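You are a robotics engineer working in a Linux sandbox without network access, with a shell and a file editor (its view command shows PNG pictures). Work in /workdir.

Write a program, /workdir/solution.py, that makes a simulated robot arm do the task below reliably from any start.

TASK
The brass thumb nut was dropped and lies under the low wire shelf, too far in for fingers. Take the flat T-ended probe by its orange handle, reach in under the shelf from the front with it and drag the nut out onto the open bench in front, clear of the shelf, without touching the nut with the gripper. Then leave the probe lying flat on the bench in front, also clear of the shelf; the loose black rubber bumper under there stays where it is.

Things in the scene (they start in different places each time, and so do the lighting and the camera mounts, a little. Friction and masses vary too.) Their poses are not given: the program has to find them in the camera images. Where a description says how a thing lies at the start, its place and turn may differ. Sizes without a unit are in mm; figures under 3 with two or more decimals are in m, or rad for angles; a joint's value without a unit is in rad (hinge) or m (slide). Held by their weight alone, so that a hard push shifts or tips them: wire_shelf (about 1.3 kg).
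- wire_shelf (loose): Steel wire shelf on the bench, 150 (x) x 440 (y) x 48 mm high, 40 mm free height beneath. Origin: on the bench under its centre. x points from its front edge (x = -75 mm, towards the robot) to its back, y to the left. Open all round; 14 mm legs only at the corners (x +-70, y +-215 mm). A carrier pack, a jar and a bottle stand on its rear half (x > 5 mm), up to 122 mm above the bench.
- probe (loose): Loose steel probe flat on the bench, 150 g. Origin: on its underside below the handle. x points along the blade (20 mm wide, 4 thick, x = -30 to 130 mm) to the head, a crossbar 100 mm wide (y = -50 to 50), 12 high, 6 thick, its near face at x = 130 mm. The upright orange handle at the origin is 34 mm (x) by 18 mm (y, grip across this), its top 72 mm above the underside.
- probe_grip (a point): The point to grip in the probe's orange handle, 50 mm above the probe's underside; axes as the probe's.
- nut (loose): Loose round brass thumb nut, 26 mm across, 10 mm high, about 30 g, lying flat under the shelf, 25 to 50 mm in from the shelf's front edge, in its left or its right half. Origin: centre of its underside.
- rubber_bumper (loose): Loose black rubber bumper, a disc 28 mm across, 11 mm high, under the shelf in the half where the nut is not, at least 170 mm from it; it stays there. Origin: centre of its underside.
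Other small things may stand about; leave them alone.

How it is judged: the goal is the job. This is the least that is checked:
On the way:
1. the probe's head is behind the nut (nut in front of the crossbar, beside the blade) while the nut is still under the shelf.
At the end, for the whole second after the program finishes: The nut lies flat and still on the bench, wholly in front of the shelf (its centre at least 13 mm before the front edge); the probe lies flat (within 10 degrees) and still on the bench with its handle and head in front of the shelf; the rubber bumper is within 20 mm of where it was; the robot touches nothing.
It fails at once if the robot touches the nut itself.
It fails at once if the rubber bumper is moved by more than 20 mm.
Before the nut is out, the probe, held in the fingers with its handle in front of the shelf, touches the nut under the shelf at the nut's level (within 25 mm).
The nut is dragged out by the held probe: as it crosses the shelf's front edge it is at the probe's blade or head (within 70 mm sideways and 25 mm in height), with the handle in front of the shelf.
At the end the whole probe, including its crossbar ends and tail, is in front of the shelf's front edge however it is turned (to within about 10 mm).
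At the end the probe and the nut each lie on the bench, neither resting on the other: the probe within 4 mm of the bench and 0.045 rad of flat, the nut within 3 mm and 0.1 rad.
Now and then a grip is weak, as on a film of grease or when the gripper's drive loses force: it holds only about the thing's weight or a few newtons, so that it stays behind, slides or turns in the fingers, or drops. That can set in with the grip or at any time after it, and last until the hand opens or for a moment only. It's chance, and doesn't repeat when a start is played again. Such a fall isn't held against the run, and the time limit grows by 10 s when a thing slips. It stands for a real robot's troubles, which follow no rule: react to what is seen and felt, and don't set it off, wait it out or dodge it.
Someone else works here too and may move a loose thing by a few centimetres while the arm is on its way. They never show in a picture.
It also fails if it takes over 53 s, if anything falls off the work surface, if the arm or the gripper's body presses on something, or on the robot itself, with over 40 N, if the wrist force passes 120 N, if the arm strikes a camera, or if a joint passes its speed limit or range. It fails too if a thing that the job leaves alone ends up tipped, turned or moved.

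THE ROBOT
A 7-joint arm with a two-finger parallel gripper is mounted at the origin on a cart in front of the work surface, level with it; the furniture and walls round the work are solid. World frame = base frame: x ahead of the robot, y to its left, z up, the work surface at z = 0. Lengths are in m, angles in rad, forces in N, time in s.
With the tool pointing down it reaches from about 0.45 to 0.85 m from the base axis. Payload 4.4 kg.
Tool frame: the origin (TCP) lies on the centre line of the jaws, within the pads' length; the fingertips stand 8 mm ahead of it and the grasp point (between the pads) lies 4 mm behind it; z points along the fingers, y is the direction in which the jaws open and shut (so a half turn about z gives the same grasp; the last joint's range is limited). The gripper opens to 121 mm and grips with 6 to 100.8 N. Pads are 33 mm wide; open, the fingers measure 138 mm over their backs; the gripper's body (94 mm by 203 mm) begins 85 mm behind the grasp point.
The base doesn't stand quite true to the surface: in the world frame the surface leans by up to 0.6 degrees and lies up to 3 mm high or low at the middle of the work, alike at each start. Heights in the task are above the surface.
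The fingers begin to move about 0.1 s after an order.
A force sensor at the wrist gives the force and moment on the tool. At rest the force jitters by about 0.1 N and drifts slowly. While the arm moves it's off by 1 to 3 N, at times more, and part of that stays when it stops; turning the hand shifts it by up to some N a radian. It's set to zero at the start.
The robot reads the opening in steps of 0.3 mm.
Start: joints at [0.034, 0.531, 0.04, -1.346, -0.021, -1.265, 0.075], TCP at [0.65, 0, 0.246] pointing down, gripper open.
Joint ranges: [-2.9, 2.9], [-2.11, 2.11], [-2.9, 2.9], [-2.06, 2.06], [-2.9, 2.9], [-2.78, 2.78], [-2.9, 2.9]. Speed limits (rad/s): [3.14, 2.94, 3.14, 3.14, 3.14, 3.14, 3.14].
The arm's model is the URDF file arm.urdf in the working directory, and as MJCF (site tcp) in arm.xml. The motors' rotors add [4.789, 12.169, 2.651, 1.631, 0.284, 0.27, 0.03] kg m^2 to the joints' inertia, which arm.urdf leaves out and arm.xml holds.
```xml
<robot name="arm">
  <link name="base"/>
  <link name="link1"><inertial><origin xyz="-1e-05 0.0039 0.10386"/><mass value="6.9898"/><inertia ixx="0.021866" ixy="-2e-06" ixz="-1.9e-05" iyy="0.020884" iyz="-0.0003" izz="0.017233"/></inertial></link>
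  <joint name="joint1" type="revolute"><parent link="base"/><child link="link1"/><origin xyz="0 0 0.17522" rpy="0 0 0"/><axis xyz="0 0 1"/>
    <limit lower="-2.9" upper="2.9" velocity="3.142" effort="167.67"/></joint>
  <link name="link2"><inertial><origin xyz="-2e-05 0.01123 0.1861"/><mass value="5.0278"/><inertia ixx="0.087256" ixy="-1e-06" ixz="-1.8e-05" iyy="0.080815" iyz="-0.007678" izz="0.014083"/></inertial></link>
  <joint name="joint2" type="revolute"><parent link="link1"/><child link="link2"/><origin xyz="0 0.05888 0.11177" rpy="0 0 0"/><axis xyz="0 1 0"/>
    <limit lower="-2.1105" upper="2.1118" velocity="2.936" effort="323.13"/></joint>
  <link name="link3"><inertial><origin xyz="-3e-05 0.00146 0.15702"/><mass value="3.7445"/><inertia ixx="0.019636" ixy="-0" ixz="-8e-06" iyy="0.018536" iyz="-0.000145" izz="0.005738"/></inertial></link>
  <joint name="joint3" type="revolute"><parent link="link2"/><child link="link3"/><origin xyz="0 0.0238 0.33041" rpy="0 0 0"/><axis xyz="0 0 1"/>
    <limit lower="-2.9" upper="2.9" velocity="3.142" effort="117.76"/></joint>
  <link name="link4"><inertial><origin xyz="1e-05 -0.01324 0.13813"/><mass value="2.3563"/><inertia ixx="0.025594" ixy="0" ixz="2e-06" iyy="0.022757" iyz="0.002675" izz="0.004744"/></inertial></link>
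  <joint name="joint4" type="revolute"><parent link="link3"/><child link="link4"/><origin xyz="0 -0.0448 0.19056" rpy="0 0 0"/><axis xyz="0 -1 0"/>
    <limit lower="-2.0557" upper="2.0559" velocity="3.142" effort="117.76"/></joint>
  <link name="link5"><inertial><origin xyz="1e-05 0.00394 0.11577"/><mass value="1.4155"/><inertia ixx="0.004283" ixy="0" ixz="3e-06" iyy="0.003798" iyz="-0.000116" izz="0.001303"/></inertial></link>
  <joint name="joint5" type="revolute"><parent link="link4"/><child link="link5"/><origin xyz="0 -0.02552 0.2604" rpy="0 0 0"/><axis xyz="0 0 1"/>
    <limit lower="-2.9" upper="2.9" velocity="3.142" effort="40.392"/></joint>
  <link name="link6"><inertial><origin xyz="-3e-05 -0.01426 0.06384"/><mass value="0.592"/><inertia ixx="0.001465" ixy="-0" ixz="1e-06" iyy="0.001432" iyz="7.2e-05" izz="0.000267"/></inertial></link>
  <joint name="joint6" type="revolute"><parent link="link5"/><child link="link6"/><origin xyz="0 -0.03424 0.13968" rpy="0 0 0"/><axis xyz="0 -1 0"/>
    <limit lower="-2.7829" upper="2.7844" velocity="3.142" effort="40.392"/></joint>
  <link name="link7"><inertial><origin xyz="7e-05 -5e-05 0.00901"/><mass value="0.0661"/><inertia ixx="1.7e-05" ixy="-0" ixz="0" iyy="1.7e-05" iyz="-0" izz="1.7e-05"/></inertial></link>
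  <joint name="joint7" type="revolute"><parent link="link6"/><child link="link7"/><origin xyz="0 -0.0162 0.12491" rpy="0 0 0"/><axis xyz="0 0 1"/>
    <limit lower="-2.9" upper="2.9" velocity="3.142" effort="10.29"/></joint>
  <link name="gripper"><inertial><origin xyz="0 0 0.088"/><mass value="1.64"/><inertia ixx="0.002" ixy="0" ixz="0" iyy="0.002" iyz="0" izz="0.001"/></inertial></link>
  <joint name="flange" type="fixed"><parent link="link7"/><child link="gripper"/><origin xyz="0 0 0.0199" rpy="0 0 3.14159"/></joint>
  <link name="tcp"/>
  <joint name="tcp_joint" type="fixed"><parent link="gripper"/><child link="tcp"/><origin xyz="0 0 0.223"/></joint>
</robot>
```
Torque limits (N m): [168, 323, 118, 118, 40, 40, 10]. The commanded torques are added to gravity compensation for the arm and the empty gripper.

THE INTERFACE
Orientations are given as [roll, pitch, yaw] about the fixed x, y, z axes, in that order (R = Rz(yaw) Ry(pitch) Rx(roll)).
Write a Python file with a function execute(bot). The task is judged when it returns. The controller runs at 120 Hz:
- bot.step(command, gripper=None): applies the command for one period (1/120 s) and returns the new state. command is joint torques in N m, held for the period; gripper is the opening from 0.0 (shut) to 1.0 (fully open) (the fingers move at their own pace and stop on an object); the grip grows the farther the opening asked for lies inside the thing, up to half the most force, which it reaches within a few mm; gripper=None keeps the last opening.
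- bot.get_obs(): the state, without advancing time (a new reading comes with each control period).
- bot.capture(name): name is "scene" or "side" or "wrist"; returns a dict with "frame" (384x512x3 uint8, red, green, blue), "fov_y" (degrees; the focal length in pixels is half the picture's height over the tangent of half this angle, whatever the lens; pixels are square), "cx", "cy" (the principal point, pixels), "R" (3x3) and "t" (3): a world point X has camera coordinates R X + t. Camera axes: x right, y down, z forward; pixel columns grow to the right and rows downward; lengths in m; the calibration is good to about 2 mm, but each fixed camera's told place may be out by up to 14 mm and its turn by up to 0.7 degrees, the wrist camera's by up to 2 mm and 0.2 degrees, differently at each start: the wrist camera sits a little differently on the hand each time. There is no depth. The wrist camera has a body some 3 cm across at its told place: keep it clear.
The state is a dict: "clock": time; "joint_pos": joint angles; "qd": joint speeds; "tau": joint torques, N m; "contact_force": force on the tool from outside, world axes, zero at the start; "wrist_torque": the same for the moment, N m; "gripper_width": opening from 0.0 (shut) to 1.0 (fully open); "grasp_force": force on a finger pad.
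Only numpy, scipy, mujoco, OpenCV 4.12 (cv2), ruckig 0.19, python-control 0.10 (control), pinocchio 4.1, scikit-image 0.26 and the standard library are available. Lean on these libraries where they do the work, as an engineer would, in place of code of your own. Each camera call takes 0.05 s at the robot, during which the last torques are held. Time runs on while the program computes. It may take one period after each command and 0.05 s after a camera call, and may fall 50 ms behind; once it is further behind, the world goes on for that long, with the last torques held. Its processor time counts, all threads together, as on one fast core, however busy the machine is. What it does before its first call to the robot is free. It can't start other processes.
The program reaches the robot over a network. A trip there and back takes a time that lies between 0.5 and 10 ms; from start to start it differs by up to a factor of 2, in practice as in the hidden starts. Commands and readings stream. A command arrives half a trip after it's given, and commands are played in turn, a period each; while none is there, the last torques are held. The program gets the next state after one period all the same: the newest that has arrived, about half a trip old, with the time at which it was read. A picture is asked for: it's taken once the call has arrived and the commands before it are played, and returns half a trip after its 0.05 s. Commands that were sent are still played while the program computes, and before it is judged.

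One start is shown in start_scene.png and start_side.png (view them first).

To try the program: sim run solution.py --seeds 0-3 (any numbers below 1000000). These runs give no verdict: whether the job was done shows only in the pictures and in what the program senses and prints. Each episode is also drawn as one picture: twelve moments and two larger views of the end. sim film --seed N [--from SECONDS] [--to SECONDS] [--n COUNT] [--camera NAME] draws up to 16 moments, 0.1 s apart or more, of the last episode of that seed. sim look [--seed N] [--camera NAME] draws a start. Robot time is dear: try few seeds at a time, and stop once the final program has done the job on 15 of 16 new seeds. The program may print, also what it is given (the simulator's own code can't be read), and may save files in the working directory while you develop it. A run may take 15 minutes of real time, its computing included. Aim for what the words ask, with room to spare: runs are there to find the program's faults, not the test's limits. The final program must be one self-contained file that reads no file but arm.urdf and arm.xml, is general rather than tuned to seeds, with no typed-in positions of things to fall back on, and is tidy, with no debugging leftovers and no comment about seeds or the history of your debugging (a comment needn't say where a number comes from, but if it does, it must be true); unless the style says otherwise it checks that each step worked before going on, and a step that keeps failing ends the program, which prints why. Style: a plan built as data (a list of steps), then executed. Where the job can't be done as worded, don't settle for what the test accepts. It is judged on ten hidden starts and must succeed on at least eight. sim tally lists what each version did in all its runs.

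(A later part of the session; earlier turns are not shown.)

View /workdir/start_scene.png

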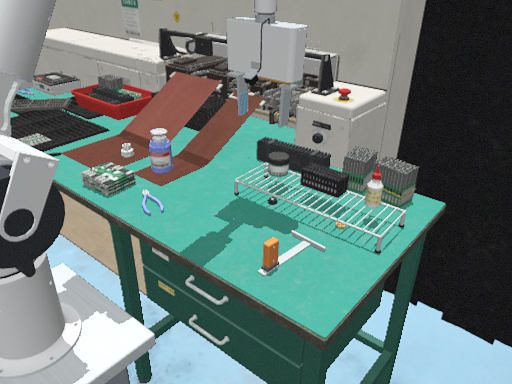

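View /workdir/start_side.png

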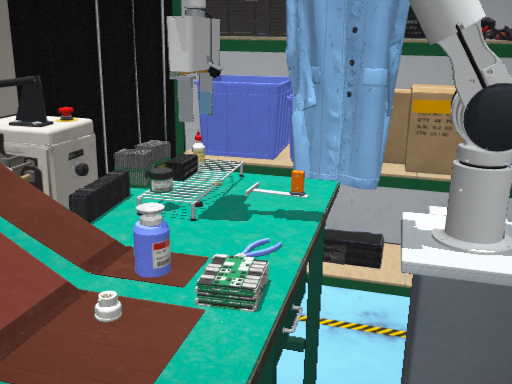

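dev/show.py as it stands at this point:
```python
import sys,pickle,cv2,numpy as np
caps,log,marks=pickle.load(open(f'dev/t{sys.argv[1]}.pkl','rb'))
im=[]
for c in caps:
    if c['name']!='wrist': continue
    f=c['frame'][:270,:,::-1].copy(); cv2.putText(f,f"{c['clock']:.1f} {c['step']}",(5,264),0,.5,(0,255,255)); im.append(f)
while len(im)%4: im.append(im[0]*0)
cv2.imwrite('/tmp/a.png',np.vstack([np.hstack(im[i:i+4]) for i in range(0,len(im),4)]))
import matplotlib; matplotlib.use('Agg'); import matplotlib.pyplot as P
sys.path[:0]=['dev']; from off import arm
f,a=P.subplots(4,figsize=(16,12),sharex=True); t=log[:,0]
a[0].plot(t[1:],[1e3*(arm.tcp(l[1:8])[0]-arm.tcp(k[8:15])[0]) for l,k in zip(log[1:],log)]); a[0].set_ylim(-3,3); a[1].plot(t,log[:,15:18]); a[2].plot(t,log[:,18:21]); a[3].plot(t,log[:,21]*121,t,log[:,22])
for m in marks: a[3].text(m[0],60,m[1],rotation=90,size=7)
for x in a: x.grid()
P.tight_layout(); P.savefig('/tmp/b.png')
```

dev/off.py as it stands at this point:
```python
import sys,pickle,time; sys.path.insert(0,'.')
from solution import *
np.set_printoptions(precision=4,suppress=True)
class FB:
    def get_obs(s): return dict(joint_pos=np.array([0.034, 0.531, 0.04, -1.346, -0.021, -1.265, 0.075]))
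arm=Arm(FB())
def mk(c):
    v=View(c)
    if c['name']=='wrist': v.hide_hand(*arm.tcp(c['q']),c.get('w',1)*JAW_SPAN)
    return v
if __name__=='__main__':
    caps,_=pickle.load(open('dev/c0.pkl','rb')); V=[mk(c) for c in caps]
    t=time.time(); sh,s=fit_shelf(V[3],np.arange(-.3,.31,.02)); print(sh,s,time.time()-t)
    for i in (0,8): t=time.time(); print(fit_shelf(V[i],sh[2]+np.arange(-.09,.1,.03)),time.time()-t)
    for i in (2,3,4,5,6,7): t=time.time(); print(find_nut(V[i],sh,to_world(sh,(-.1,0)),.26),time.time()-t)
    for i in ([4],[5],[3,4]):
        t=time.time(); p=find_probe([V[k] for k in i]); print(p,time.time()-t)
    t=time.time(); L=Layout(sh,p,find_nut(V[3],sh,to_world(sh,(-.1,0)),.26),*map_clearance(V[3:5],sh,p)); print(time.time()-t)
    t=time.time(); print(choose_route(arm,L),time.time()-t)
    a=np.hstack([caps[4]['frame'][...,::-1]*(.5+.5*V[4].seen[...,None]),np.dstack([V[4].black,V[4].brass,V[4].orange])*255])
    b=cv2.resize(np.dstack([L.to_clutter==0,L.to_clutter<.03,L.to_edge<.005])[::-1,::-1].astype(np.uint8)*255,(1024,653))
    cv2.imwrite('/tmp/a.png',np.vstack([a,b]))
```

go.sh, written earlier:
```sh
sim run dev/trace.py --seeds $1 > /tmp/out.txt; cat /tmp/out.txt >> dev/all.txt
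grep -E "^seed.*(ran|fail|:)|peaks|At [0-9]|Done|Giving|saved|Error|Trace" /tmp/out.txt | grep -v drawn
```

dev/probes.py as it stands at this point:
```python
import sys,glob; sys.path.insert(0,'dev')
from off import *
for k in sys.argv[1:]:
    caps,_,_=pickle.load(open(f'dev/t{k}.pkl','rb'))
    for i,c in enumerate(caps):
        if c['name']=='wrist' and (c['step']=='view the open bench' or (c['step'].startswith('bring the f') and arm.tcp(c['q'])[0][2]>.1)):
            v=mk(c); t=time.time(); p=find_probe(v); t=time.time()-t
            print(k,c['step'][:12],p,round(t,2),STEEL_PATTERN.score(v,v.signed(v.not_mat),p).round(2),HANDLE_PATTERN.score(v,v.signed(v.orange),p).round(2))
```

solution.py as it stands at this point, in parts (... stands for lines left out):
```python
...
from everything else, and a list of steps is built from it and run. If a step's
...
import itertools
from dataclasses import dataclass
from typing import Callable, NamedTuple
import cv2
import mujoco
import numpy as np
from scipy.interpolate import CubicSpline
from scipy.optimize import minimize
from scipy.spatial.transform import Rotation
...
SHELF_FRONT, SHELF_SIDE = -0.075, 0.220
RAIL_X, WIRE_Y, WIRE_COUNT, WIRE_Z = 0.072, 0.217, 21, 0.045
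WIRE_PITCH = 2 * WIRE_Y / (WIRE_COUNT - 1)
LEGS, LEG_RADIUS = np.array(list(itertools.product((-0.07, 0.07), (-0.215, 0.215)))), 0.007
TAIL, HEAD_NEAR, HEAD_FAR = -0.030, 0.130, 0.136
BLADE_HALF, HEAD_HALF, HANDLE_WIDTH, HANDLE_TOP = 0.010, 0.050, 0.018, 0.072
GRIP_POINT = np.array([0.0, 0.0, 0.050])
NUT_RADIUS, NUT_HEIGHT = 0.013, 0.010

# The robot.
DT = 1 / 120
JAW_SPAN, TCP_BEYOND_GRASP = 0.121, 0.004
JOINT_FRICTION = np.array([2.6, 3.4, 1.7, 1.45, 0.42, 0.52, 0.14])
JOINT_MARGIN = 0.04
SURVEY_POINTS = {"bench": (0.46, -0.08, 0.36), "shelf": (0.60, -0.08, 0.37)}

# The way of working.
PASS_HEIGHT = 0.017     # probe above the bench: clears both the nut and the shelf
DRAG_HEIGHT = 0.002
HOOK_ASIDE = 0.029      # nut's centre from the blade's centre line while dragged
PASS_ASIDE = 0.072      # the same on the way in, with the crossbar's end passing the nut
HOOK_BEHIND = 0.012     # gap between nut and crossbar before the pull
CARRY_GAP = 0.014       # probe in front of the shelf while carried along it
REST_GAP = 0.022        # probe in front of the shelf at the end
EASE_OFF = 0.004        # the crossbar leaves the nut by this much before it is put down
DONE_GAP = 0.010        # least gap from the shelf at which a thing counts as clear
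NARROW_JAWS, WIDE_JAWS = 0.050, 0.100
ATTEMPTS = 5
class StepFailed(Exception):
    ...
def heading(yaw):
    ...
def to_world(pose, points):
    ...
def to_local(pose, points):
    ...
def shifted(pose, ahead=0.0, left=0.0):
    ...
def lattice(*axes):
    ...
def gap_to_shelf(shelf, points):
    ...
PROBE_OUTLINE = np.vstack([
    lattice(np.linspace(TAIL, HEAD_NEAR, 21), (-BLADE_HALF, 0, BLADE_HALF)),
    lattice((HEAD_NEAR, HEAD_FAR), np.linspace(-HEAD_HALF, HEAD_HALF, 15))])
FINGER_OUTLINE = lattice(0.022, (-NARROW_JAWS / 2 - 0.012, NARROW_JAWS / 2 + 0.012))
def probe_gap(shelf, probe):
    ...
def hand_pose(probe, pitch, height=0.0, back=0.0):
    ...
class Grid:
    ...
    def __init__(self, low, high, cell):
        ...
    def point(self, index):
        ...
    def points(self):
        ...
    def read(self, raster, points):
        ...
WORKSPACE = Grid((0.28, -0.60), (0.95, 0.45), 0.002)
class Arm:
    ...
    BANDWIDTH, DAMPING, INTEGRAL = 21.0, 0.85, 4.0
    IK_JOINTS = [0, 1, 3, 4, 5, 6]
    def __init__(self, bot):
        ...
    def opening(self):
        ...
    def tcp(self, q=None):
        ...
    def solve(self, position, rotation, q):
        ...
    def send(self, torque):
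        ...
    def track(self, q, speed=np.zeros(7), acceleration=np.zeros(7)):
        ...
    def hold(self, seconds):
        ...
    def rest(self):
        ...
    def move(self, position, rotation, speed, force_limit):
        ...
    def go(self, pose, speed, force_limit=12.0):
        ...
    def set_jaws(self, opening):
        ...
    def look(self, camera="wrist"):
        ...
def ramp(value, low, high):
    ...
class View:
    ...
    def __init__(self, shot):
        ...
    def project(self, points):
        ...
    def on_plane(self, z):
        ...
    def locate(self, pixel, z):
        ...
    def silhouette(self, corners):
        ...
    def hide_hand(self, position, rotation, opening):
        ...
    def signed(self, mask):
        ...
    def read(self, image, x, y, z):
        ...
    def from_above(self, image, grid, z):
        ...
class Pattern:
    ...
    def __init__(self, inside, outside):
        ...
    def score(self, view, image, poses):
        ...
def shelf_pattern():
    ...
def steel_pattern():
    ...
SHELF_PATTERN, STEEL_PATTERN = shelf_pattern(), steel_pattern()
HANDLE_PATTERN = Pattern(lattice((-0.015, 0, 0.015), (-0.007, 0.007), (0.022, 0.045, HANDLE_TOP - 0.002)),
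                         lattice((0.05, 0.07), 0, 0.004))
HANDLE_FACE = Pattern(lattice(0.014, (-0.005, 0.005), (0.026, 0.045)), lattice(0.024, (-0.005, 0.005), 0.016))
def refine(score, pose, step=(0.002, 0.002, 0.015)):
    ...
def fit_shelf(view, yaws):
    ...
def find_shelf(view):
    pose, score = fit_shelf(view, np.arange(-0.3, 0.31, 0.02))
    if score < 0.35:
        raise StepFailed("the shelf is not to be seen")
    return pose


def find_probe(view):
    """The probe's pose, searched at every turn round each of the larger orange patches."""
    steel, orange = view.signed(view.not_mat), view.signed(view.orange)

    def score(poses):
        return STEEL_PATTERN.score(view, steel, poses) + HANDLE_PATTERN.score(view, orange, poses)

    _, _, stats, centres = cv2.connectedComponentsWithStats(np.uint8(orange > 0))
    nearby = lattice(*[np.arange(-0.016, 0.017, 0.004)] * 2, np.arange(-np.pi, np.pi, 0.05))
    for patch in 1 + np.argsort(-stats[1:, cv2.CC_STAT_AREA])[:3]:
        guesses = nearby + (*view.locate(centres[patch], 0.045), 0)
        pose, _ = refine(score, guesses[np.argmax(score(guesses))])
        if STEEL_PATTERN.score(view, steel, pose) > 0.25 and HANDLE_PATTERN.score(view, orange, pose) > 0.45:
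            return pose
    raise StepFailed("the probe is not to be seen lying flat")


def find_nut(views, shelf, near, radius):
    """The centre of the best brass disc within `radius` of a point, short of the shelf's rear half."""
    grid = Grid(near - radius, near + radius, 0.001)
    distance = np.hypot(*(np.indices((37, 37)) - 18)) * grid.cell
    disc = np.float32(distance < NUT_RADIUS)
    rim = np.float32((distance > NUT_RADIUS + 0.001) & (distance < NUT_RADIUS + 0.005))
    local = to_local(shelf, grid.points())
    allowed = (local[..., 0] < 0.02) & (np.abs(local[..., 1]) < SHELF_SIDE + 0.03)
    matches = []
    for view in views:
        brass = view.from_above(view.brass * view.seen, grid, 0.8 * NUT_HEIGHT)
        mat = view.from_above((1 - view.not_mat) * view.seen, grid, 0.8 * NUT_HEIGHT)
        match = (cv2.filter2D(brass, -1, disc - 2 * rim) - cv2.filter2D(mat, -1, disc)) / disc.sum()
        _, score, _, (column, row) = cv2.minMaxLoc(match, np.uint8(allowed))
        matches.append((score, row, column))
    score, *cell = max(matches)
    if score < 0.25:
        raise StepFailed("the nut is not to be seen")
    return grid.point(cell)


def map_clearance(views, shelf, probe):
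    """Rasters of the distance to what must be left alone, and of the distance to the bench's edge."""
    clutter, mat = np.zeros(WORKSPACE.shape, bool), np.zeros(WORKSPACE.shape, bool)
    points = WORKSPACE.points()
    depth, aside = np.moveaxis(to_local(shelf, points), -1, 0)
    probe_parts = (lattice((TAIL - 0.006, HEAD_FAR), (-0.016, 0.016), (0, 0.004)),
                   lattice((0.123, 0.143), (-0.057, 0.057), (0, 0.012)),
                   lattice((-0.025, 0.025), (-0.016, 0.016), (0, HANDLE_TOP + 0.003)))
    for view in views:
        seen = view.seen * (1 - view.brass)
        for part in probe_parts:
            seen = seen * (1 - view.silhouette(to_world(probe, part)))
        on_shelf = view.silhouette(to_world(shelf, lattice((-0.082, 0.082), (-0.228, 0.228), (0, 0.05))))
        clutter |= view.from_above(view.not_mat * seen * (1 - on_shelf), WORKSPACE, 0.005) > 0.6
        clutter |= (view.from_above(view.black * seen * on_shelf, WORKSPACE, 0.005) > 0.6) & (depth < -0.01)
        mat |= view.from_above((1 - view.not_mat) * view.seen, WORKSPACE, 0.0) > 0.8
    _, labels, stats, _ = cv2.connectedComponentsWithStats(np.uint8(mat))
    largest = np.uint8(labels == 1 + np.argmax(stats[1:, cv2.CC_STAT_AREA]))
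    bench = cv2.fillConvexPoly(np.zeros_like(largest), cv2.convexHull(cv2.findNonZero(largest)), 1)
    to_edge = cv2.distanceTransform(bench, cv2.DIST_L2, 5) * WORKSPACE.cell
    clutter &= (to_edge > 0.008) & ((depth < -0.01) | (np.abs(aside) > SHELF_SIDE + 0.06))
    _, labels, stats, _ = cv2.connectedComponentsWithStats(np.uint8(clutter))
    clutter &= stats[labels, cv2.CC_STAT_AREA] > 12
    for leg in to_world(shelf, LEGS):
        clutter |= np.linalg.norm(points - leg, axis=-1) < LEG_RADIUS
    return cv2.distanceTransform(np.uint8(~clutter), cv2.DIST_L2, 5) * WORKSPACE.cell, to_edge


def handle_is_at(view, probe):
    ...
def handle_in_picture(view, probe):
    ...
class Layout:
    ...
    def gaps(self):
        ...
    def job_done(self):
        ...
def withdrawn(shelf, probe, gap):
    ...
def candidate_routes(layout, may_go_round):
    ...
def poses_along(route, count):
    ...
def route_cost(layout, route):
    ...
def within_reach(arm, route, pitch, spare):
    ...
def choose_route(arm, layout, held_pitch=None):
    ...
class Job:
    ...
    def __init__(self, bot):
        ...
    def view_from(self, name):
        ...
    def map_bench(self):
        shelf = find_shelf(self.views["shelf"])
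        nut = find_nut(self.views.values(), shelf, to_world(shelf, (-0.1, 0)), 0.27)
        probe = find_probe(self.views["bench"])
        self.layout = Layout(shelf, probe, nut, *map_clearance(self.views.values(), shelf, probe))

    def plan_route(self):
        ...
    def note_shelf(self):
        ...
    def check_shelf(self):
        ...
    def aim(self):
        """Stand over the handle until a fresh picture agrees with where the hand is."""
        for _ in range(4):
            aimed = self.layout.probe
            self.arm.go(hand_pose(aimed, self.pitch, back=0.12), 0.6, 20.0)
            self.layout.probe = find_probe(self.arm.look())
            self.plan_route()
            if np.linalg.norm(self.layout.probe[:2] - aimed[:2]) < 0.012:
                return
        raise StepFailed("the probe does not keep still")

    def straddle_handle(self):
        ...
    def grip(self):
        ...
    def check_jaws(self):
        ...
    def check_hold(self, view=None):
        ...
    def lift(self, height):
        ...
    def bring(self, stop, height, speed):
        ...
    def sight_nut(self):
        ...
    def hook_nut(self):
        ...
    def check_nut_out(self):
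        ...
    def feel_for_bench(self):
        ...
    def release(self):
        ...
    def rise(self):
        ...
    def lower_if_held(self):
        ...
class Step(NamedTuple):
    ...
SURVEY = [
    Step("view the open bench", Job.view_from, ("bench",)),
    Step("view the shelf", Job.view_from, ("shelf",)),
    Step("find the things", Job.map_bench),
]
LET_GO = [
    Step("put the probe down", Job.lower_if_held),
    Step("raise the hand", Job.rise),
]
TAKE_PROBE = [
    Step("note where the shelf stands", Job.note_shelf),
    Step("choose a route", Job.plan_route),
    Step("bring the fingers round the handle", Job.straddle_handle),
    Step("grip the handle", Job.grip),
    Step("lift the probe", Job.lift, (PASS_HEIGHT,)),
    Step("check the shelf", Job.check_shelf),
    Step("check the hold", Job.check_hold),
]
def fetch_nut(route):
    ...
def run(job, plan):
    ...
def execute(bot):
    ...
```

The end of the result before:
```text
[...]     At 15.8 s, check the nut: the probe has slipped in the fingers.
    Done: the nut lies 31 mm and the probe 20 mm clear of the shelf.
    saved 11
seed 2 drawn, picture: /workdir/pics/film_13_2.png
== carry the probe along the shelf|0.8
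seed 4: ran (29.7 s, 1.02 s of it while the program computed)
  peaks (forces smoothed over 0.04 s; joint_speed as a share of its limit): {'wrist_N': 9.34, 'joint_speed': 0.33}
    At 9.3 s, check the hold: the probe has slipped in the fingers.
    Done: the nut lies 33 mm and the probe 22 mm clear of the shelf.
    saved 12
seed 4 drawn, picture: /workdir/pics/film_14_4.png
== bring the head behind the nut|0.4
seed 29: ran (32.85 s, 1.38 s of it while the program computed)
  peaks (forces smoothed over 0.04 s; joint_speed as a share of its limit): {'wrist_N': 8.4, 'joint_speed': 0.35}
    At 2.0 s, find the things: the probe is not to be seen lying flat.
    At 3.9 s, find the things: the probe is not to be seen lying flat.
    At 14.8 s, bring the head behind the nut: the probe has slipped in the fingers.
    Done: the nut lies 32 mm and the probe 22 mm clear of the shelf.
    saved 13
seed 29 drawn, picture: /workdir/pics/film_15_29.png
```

```bash
cd /workdir && python dev/show.py 13; python - <<'E'
import sys; sys.path.insert(0,'dev')
from off import *
import solution
caps,_,_=pickle.load(open('dev/t13.pkl','rb')); W=[c for c in caps if c['name']=='wrist']
r=solution.refine
def rf(sc,p):
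    o=r(sc,p); print(p,o,STEEL_PATTERN.score(v,v.signed(v.not_mat),o[0]),HANDLE_PATTERN.score(v,v.signed(v.orange),o[0])); return o
solution.refine=rf
for i in (0,2,4):
    v=mk(W[i])
    try: find_probe(v)
    except StepFailed: print('fail')
v=mk(W[0]); im=np.hstack([W[0]['frame'][100:260,330:490,::-1],np.dstack([v.not_mat*.5*v.seen,v.brass,v.orange])[100:260,330:490]*255]).astype(np.uint8)
cv2.imwrite('/tmp/b.png',cv2.resize(im,None,fx=5,fy=5,interpolation=0))
E
```

View /tmp/a.png

View /tmp/b.png

```text
fail
[ 0.3999 -0.268  -0.2416] (array([ 0.3973, -0.2714, -0.1975]), 0.7758713996618045) 0.32621862188402667 0.4496527777777778
fail
[ 0.3904 -0.3006 -0.1416] (array([ 0.3925, -0.2963, -0.2003]), 1.44361692239734) 0.9439153164945623 0.4997016059027778
```

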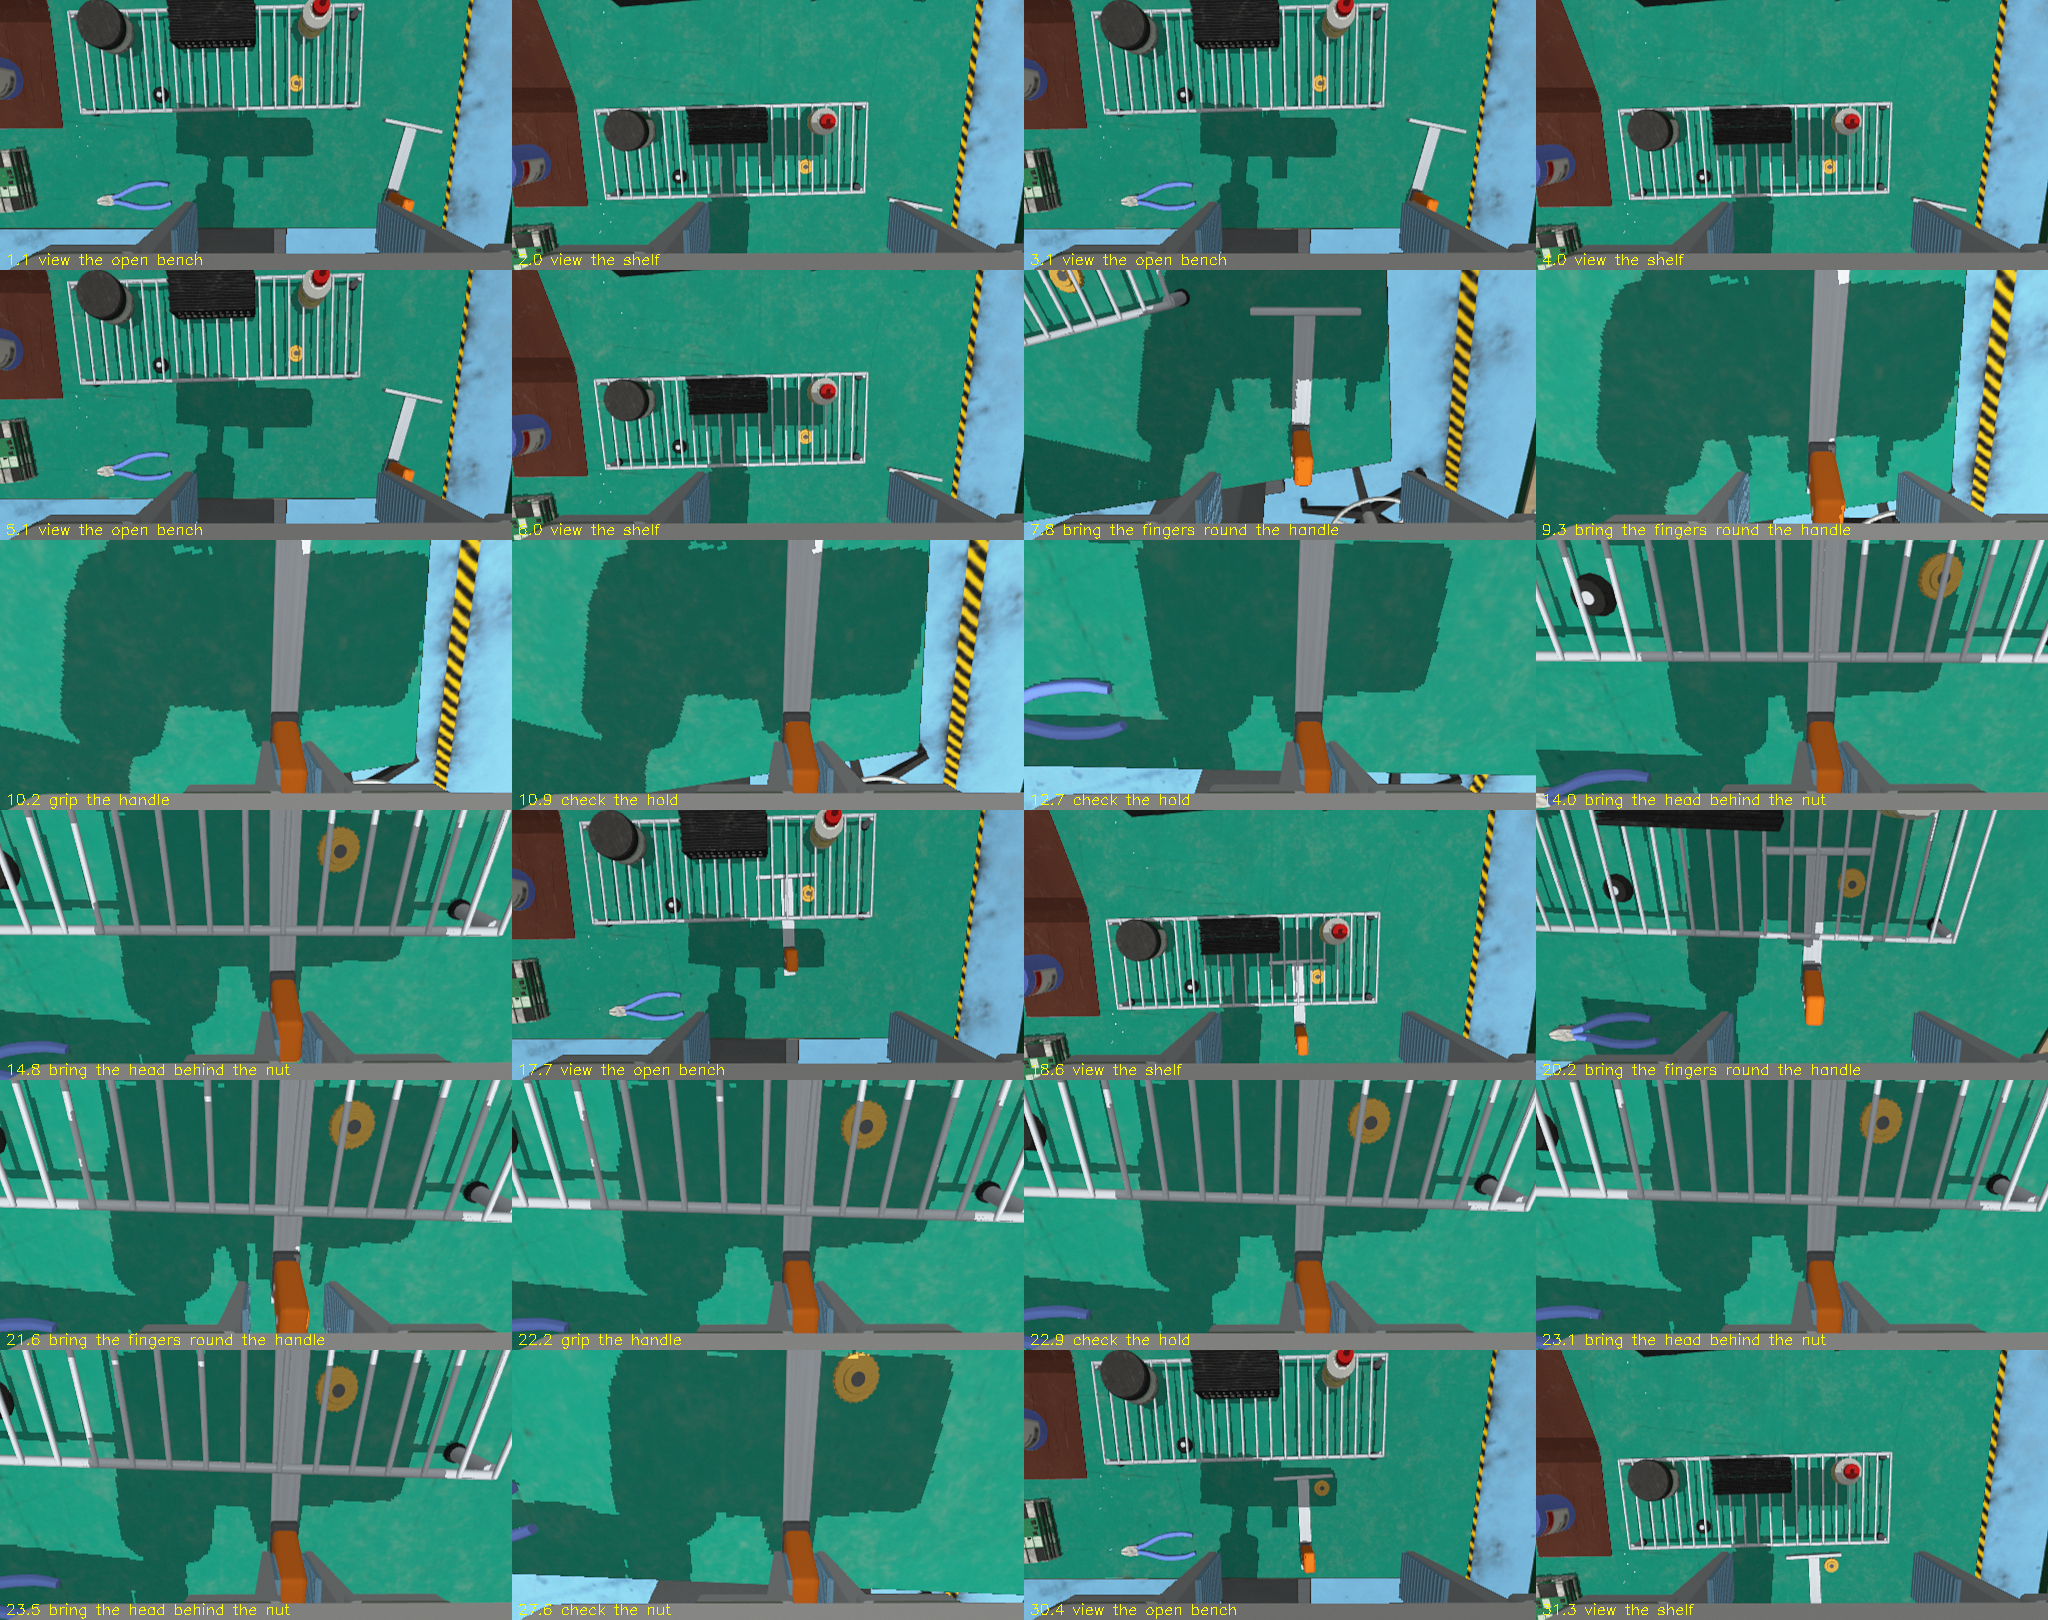

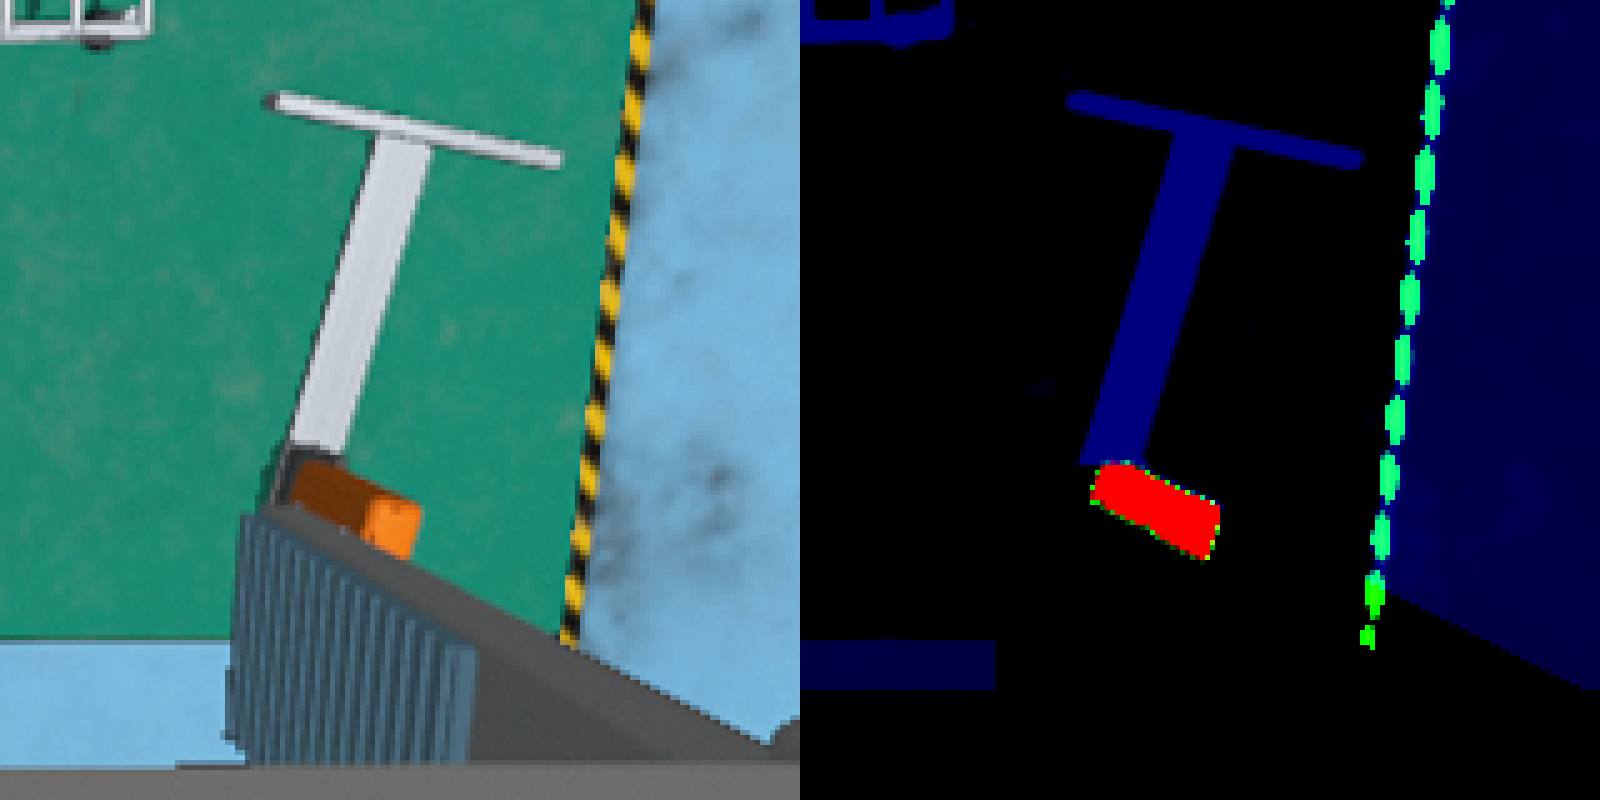

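```bash
cd /workdir && python - <<'E'
exec(open('dev/ed.py').read())
rep('"bench": (0.46, -0.08, 0.36)','"bench": (0.40, -0.08, 0.38)')
a=s.index('def find_probe('); b=s.index('def find_nut(')
s=s[:a]+'''def fit_probe(view):
    """Matching probe poses with their scores, searched at every turn round the larger orange patches."""
    steel, orange = view.signed(view.not_mat), view.signed(view.orange)

    def score(poses):
        return STEEL_PATTERN.score(view, steel, poses) + HANDLE_PATTERN.score(view, orange, poses)

    _, _, stats, centres = cv2.connectedComponentsWithStats(np.uint8(orange > 0))
    areas = stats[1:, cv2.CC_STAT_AREA]
    nearby = lattice(*[np.arange(-0.016, 0.017, 0.004)] * 2, np.arange(-np.pi, np.pi, 0.05))
    for centre in centres[1:][areas > max(40, areas.max(initial=0) / 3)]:
        guesses = nearby + (*view.locate(centre, 0.045), 0)
        pose, value = refine(score, guesses[np.argmax(score(guesses))])
        if STEEL_PATTERN.score(view, steel, pose) > 0.25 and HANDLE_PATTERN.score(view, orange, pose) > 0.5:
            yield pose, value


def find_probe(views):
    fits = [fit for view in views for fit in fit_probe(view)]
    if not fits:
        raise StepFailed("the probe is not to be seen lying flat")
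    return max(fits, key=lambda fit: fit[1])[0]


'''+s[b:]
rep('''        shelf = find_shelf(self.views["shelf"])''','''        views = self.views.values()
        shelf = find_shelf(self.views["shelf"])''')
rep('find_nut(self.views.values(),','find_nut(views,')
rep('find_probe(self.views["bench"])','find_probe(views)')
rep('map_clearance(self.views.values(),','map_clearance(views,')
rep('find_probe(self.arm.look())','find_probe([self.arm.look()])')
rep('''    if score < 0.25:
        raise StepFailed("the nut''','''    if score < 0.3:
        raise StepFailed("the nut''')
save()
E
sh dev/go.sh 29; sh dev/go.sh 20-25; sed -i 's/p=find_probe(v)/p=find_probe([v])/' dev/probes.py; python dev/probes.py 14 15 16 17 18 19 20
```

```text
seed 29: ran (20.77 s, 0.71 s of it while the program computed)
  peaks (forces smoothed over 0.04 s; joint_speed as a share of its limit): {'wrist_N': 9.02, 'joint_speed': 0.33}
    Done: the nut lies 32 mm and the probe 23 mm clear of the shelf.
    saved 14
seed 20: ran (20.69 s, 0.69 s of it while the program computed)
  peaks (forces smoothed over 0.04 s; joint_speed as a share of its limit): {'wrist_N': 8.81, 'joint_speed': 0.32}; upsets: ['probe was moved 26 mm at 3.4 s']
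    Done: the nut lies 34 mm and the probe 23 mm clear of the shelf.
    saved 16
seed 21: ran (21.76 s, 0.76 s of it while the program computed)
  peaks (forces smoothed over 0.04 s; joint_speed as a share of its limit): {'wrist_N': 8.58, 'joint_speed': 0.31}
    Done: the nut lies 32 mm and the probe 23 mm clear of the shelf.
    saved 15
seed 22: ran (21.27 s, 0.79 s of it while the program computed)
  peaks (forces smoothed over 0.04 s; joint_speed as a share of its limit): {'wrist_N': 10.0, 'joint_speed': 0.31}
    Done: the nut lies 33 mm and the probe 23 mm clear of the shelf.
    saved 17
seed 23: ran (22.27 s, 0.85 s of it while the program computed)
  peaks (forces smoothed over 0.04 s; joint_speed as a share of its limit): {'wrist_N': 9.68, 'joint_speed': 0.31}; upsets: ['probe was moved 27 mm at 3.4 s']
    Done: the nut lies 49 mm and the probe 23 mm clear of the shelf.
    saved 18
seed 24: ran (21.62 s, 0.93 s of it while the program computed)
  peaks (forces smoothed over 0.04 s; joint_speed as a share of its limit): {'wrist_N': 9.09, 'joint_speed': 0.34}; upsets: ['probe was moved 35 mm at 3.4 s']
    Done: the nut lies 31 mm and the probe 21 mm clear of the shelf.
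    saved 20
seed 25: ran (20.19 s, 0.57 s of it while the program computed)
  peaks (forces smoothed over 0.04 s; joint_speed as a share of its limit): {'wrist_N': 8.72, 'joint_speed': 0.31}
    Done: the nut lies 33 mm and the probe 22 mm clear of the shelf.
    saved 19
14 view the ope [ 0.393  -0.2952 -0.2079] 0.06 0.97 0.87
14 bring the fi [ 0.3929 -0.2971 -0.1981] 0.08 0.96 0.99
14 view the ope [ 0.3891 -0.0985  0.0288] 0.06 0.95 0.87
15 view the ope [ 0.4396 -0.2796 -0.1686] 0.05 0.98 0.85
15 bring the fi [ 0.44   -0.2801 -0.1593] 0.05 0.93 0.95
15 view the ope [ 0.5005  0.1338 -0.0853] 0.05 0.94 0.85
16 view the ope [0.4303 0.1074 0.1924] 0.06 0.99 0.9
16 bring the fi [0.4102 0.1236 0.1896] 0.05 0.96 0.96
16 bring the fi [0.4104 0.1236 0.1909] 0.06 0.96 0.98
16 view the ope [ 0.4468 -0.0461 -0.0026] 0.06 0.96 0.93
17 view the ope [ 0.4528 -0.2871 -0.0484] 0.07 0.97 0.83
17 bring the fi [ 0.4527 -0.289  -0.0426] 0.07 0.96 0.91
17 view the ope [0.4572 0.0854 0.032 ] 0.06 0.94 0.88
18 view the ope [0.3923 0.1649 0.0162] 0.07 0.98 0.84
18 bring the fi [0.4149 0.1818 0.0161] 0.07 0.96 0.98
18 bring the fi [0.4148 0.1816 0.0211] 0.06 0.96 1.0
18 view the ope [ 0.418  -0.1379 -0.2801] 0.06 0.96 0.91
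19 view the ope [0.4075 0.1737 0.0683] 0.08 0.97 0.88
19 bring the fi [0.4079 0.1739 0.0594] 0.07 0.96 0.97
19 view the ope [ 0.4229 -0.1193 -0.0166] 0.07 0.96 0.85
20 view the ope [ 0.4458  0.1741 -0.2671] 0.07 0.97 0.75
20 bring the fi [ 0.4159  0.16   -0.273 ] 0.07 0.97 0.89
20 bring the fi [ 0.416   0.1596 -0.2668] 0.07 0.96 0.89
20 view the ope [ 0.4749 -0.14    0.012 ] 0.07 0.95 0.77
```

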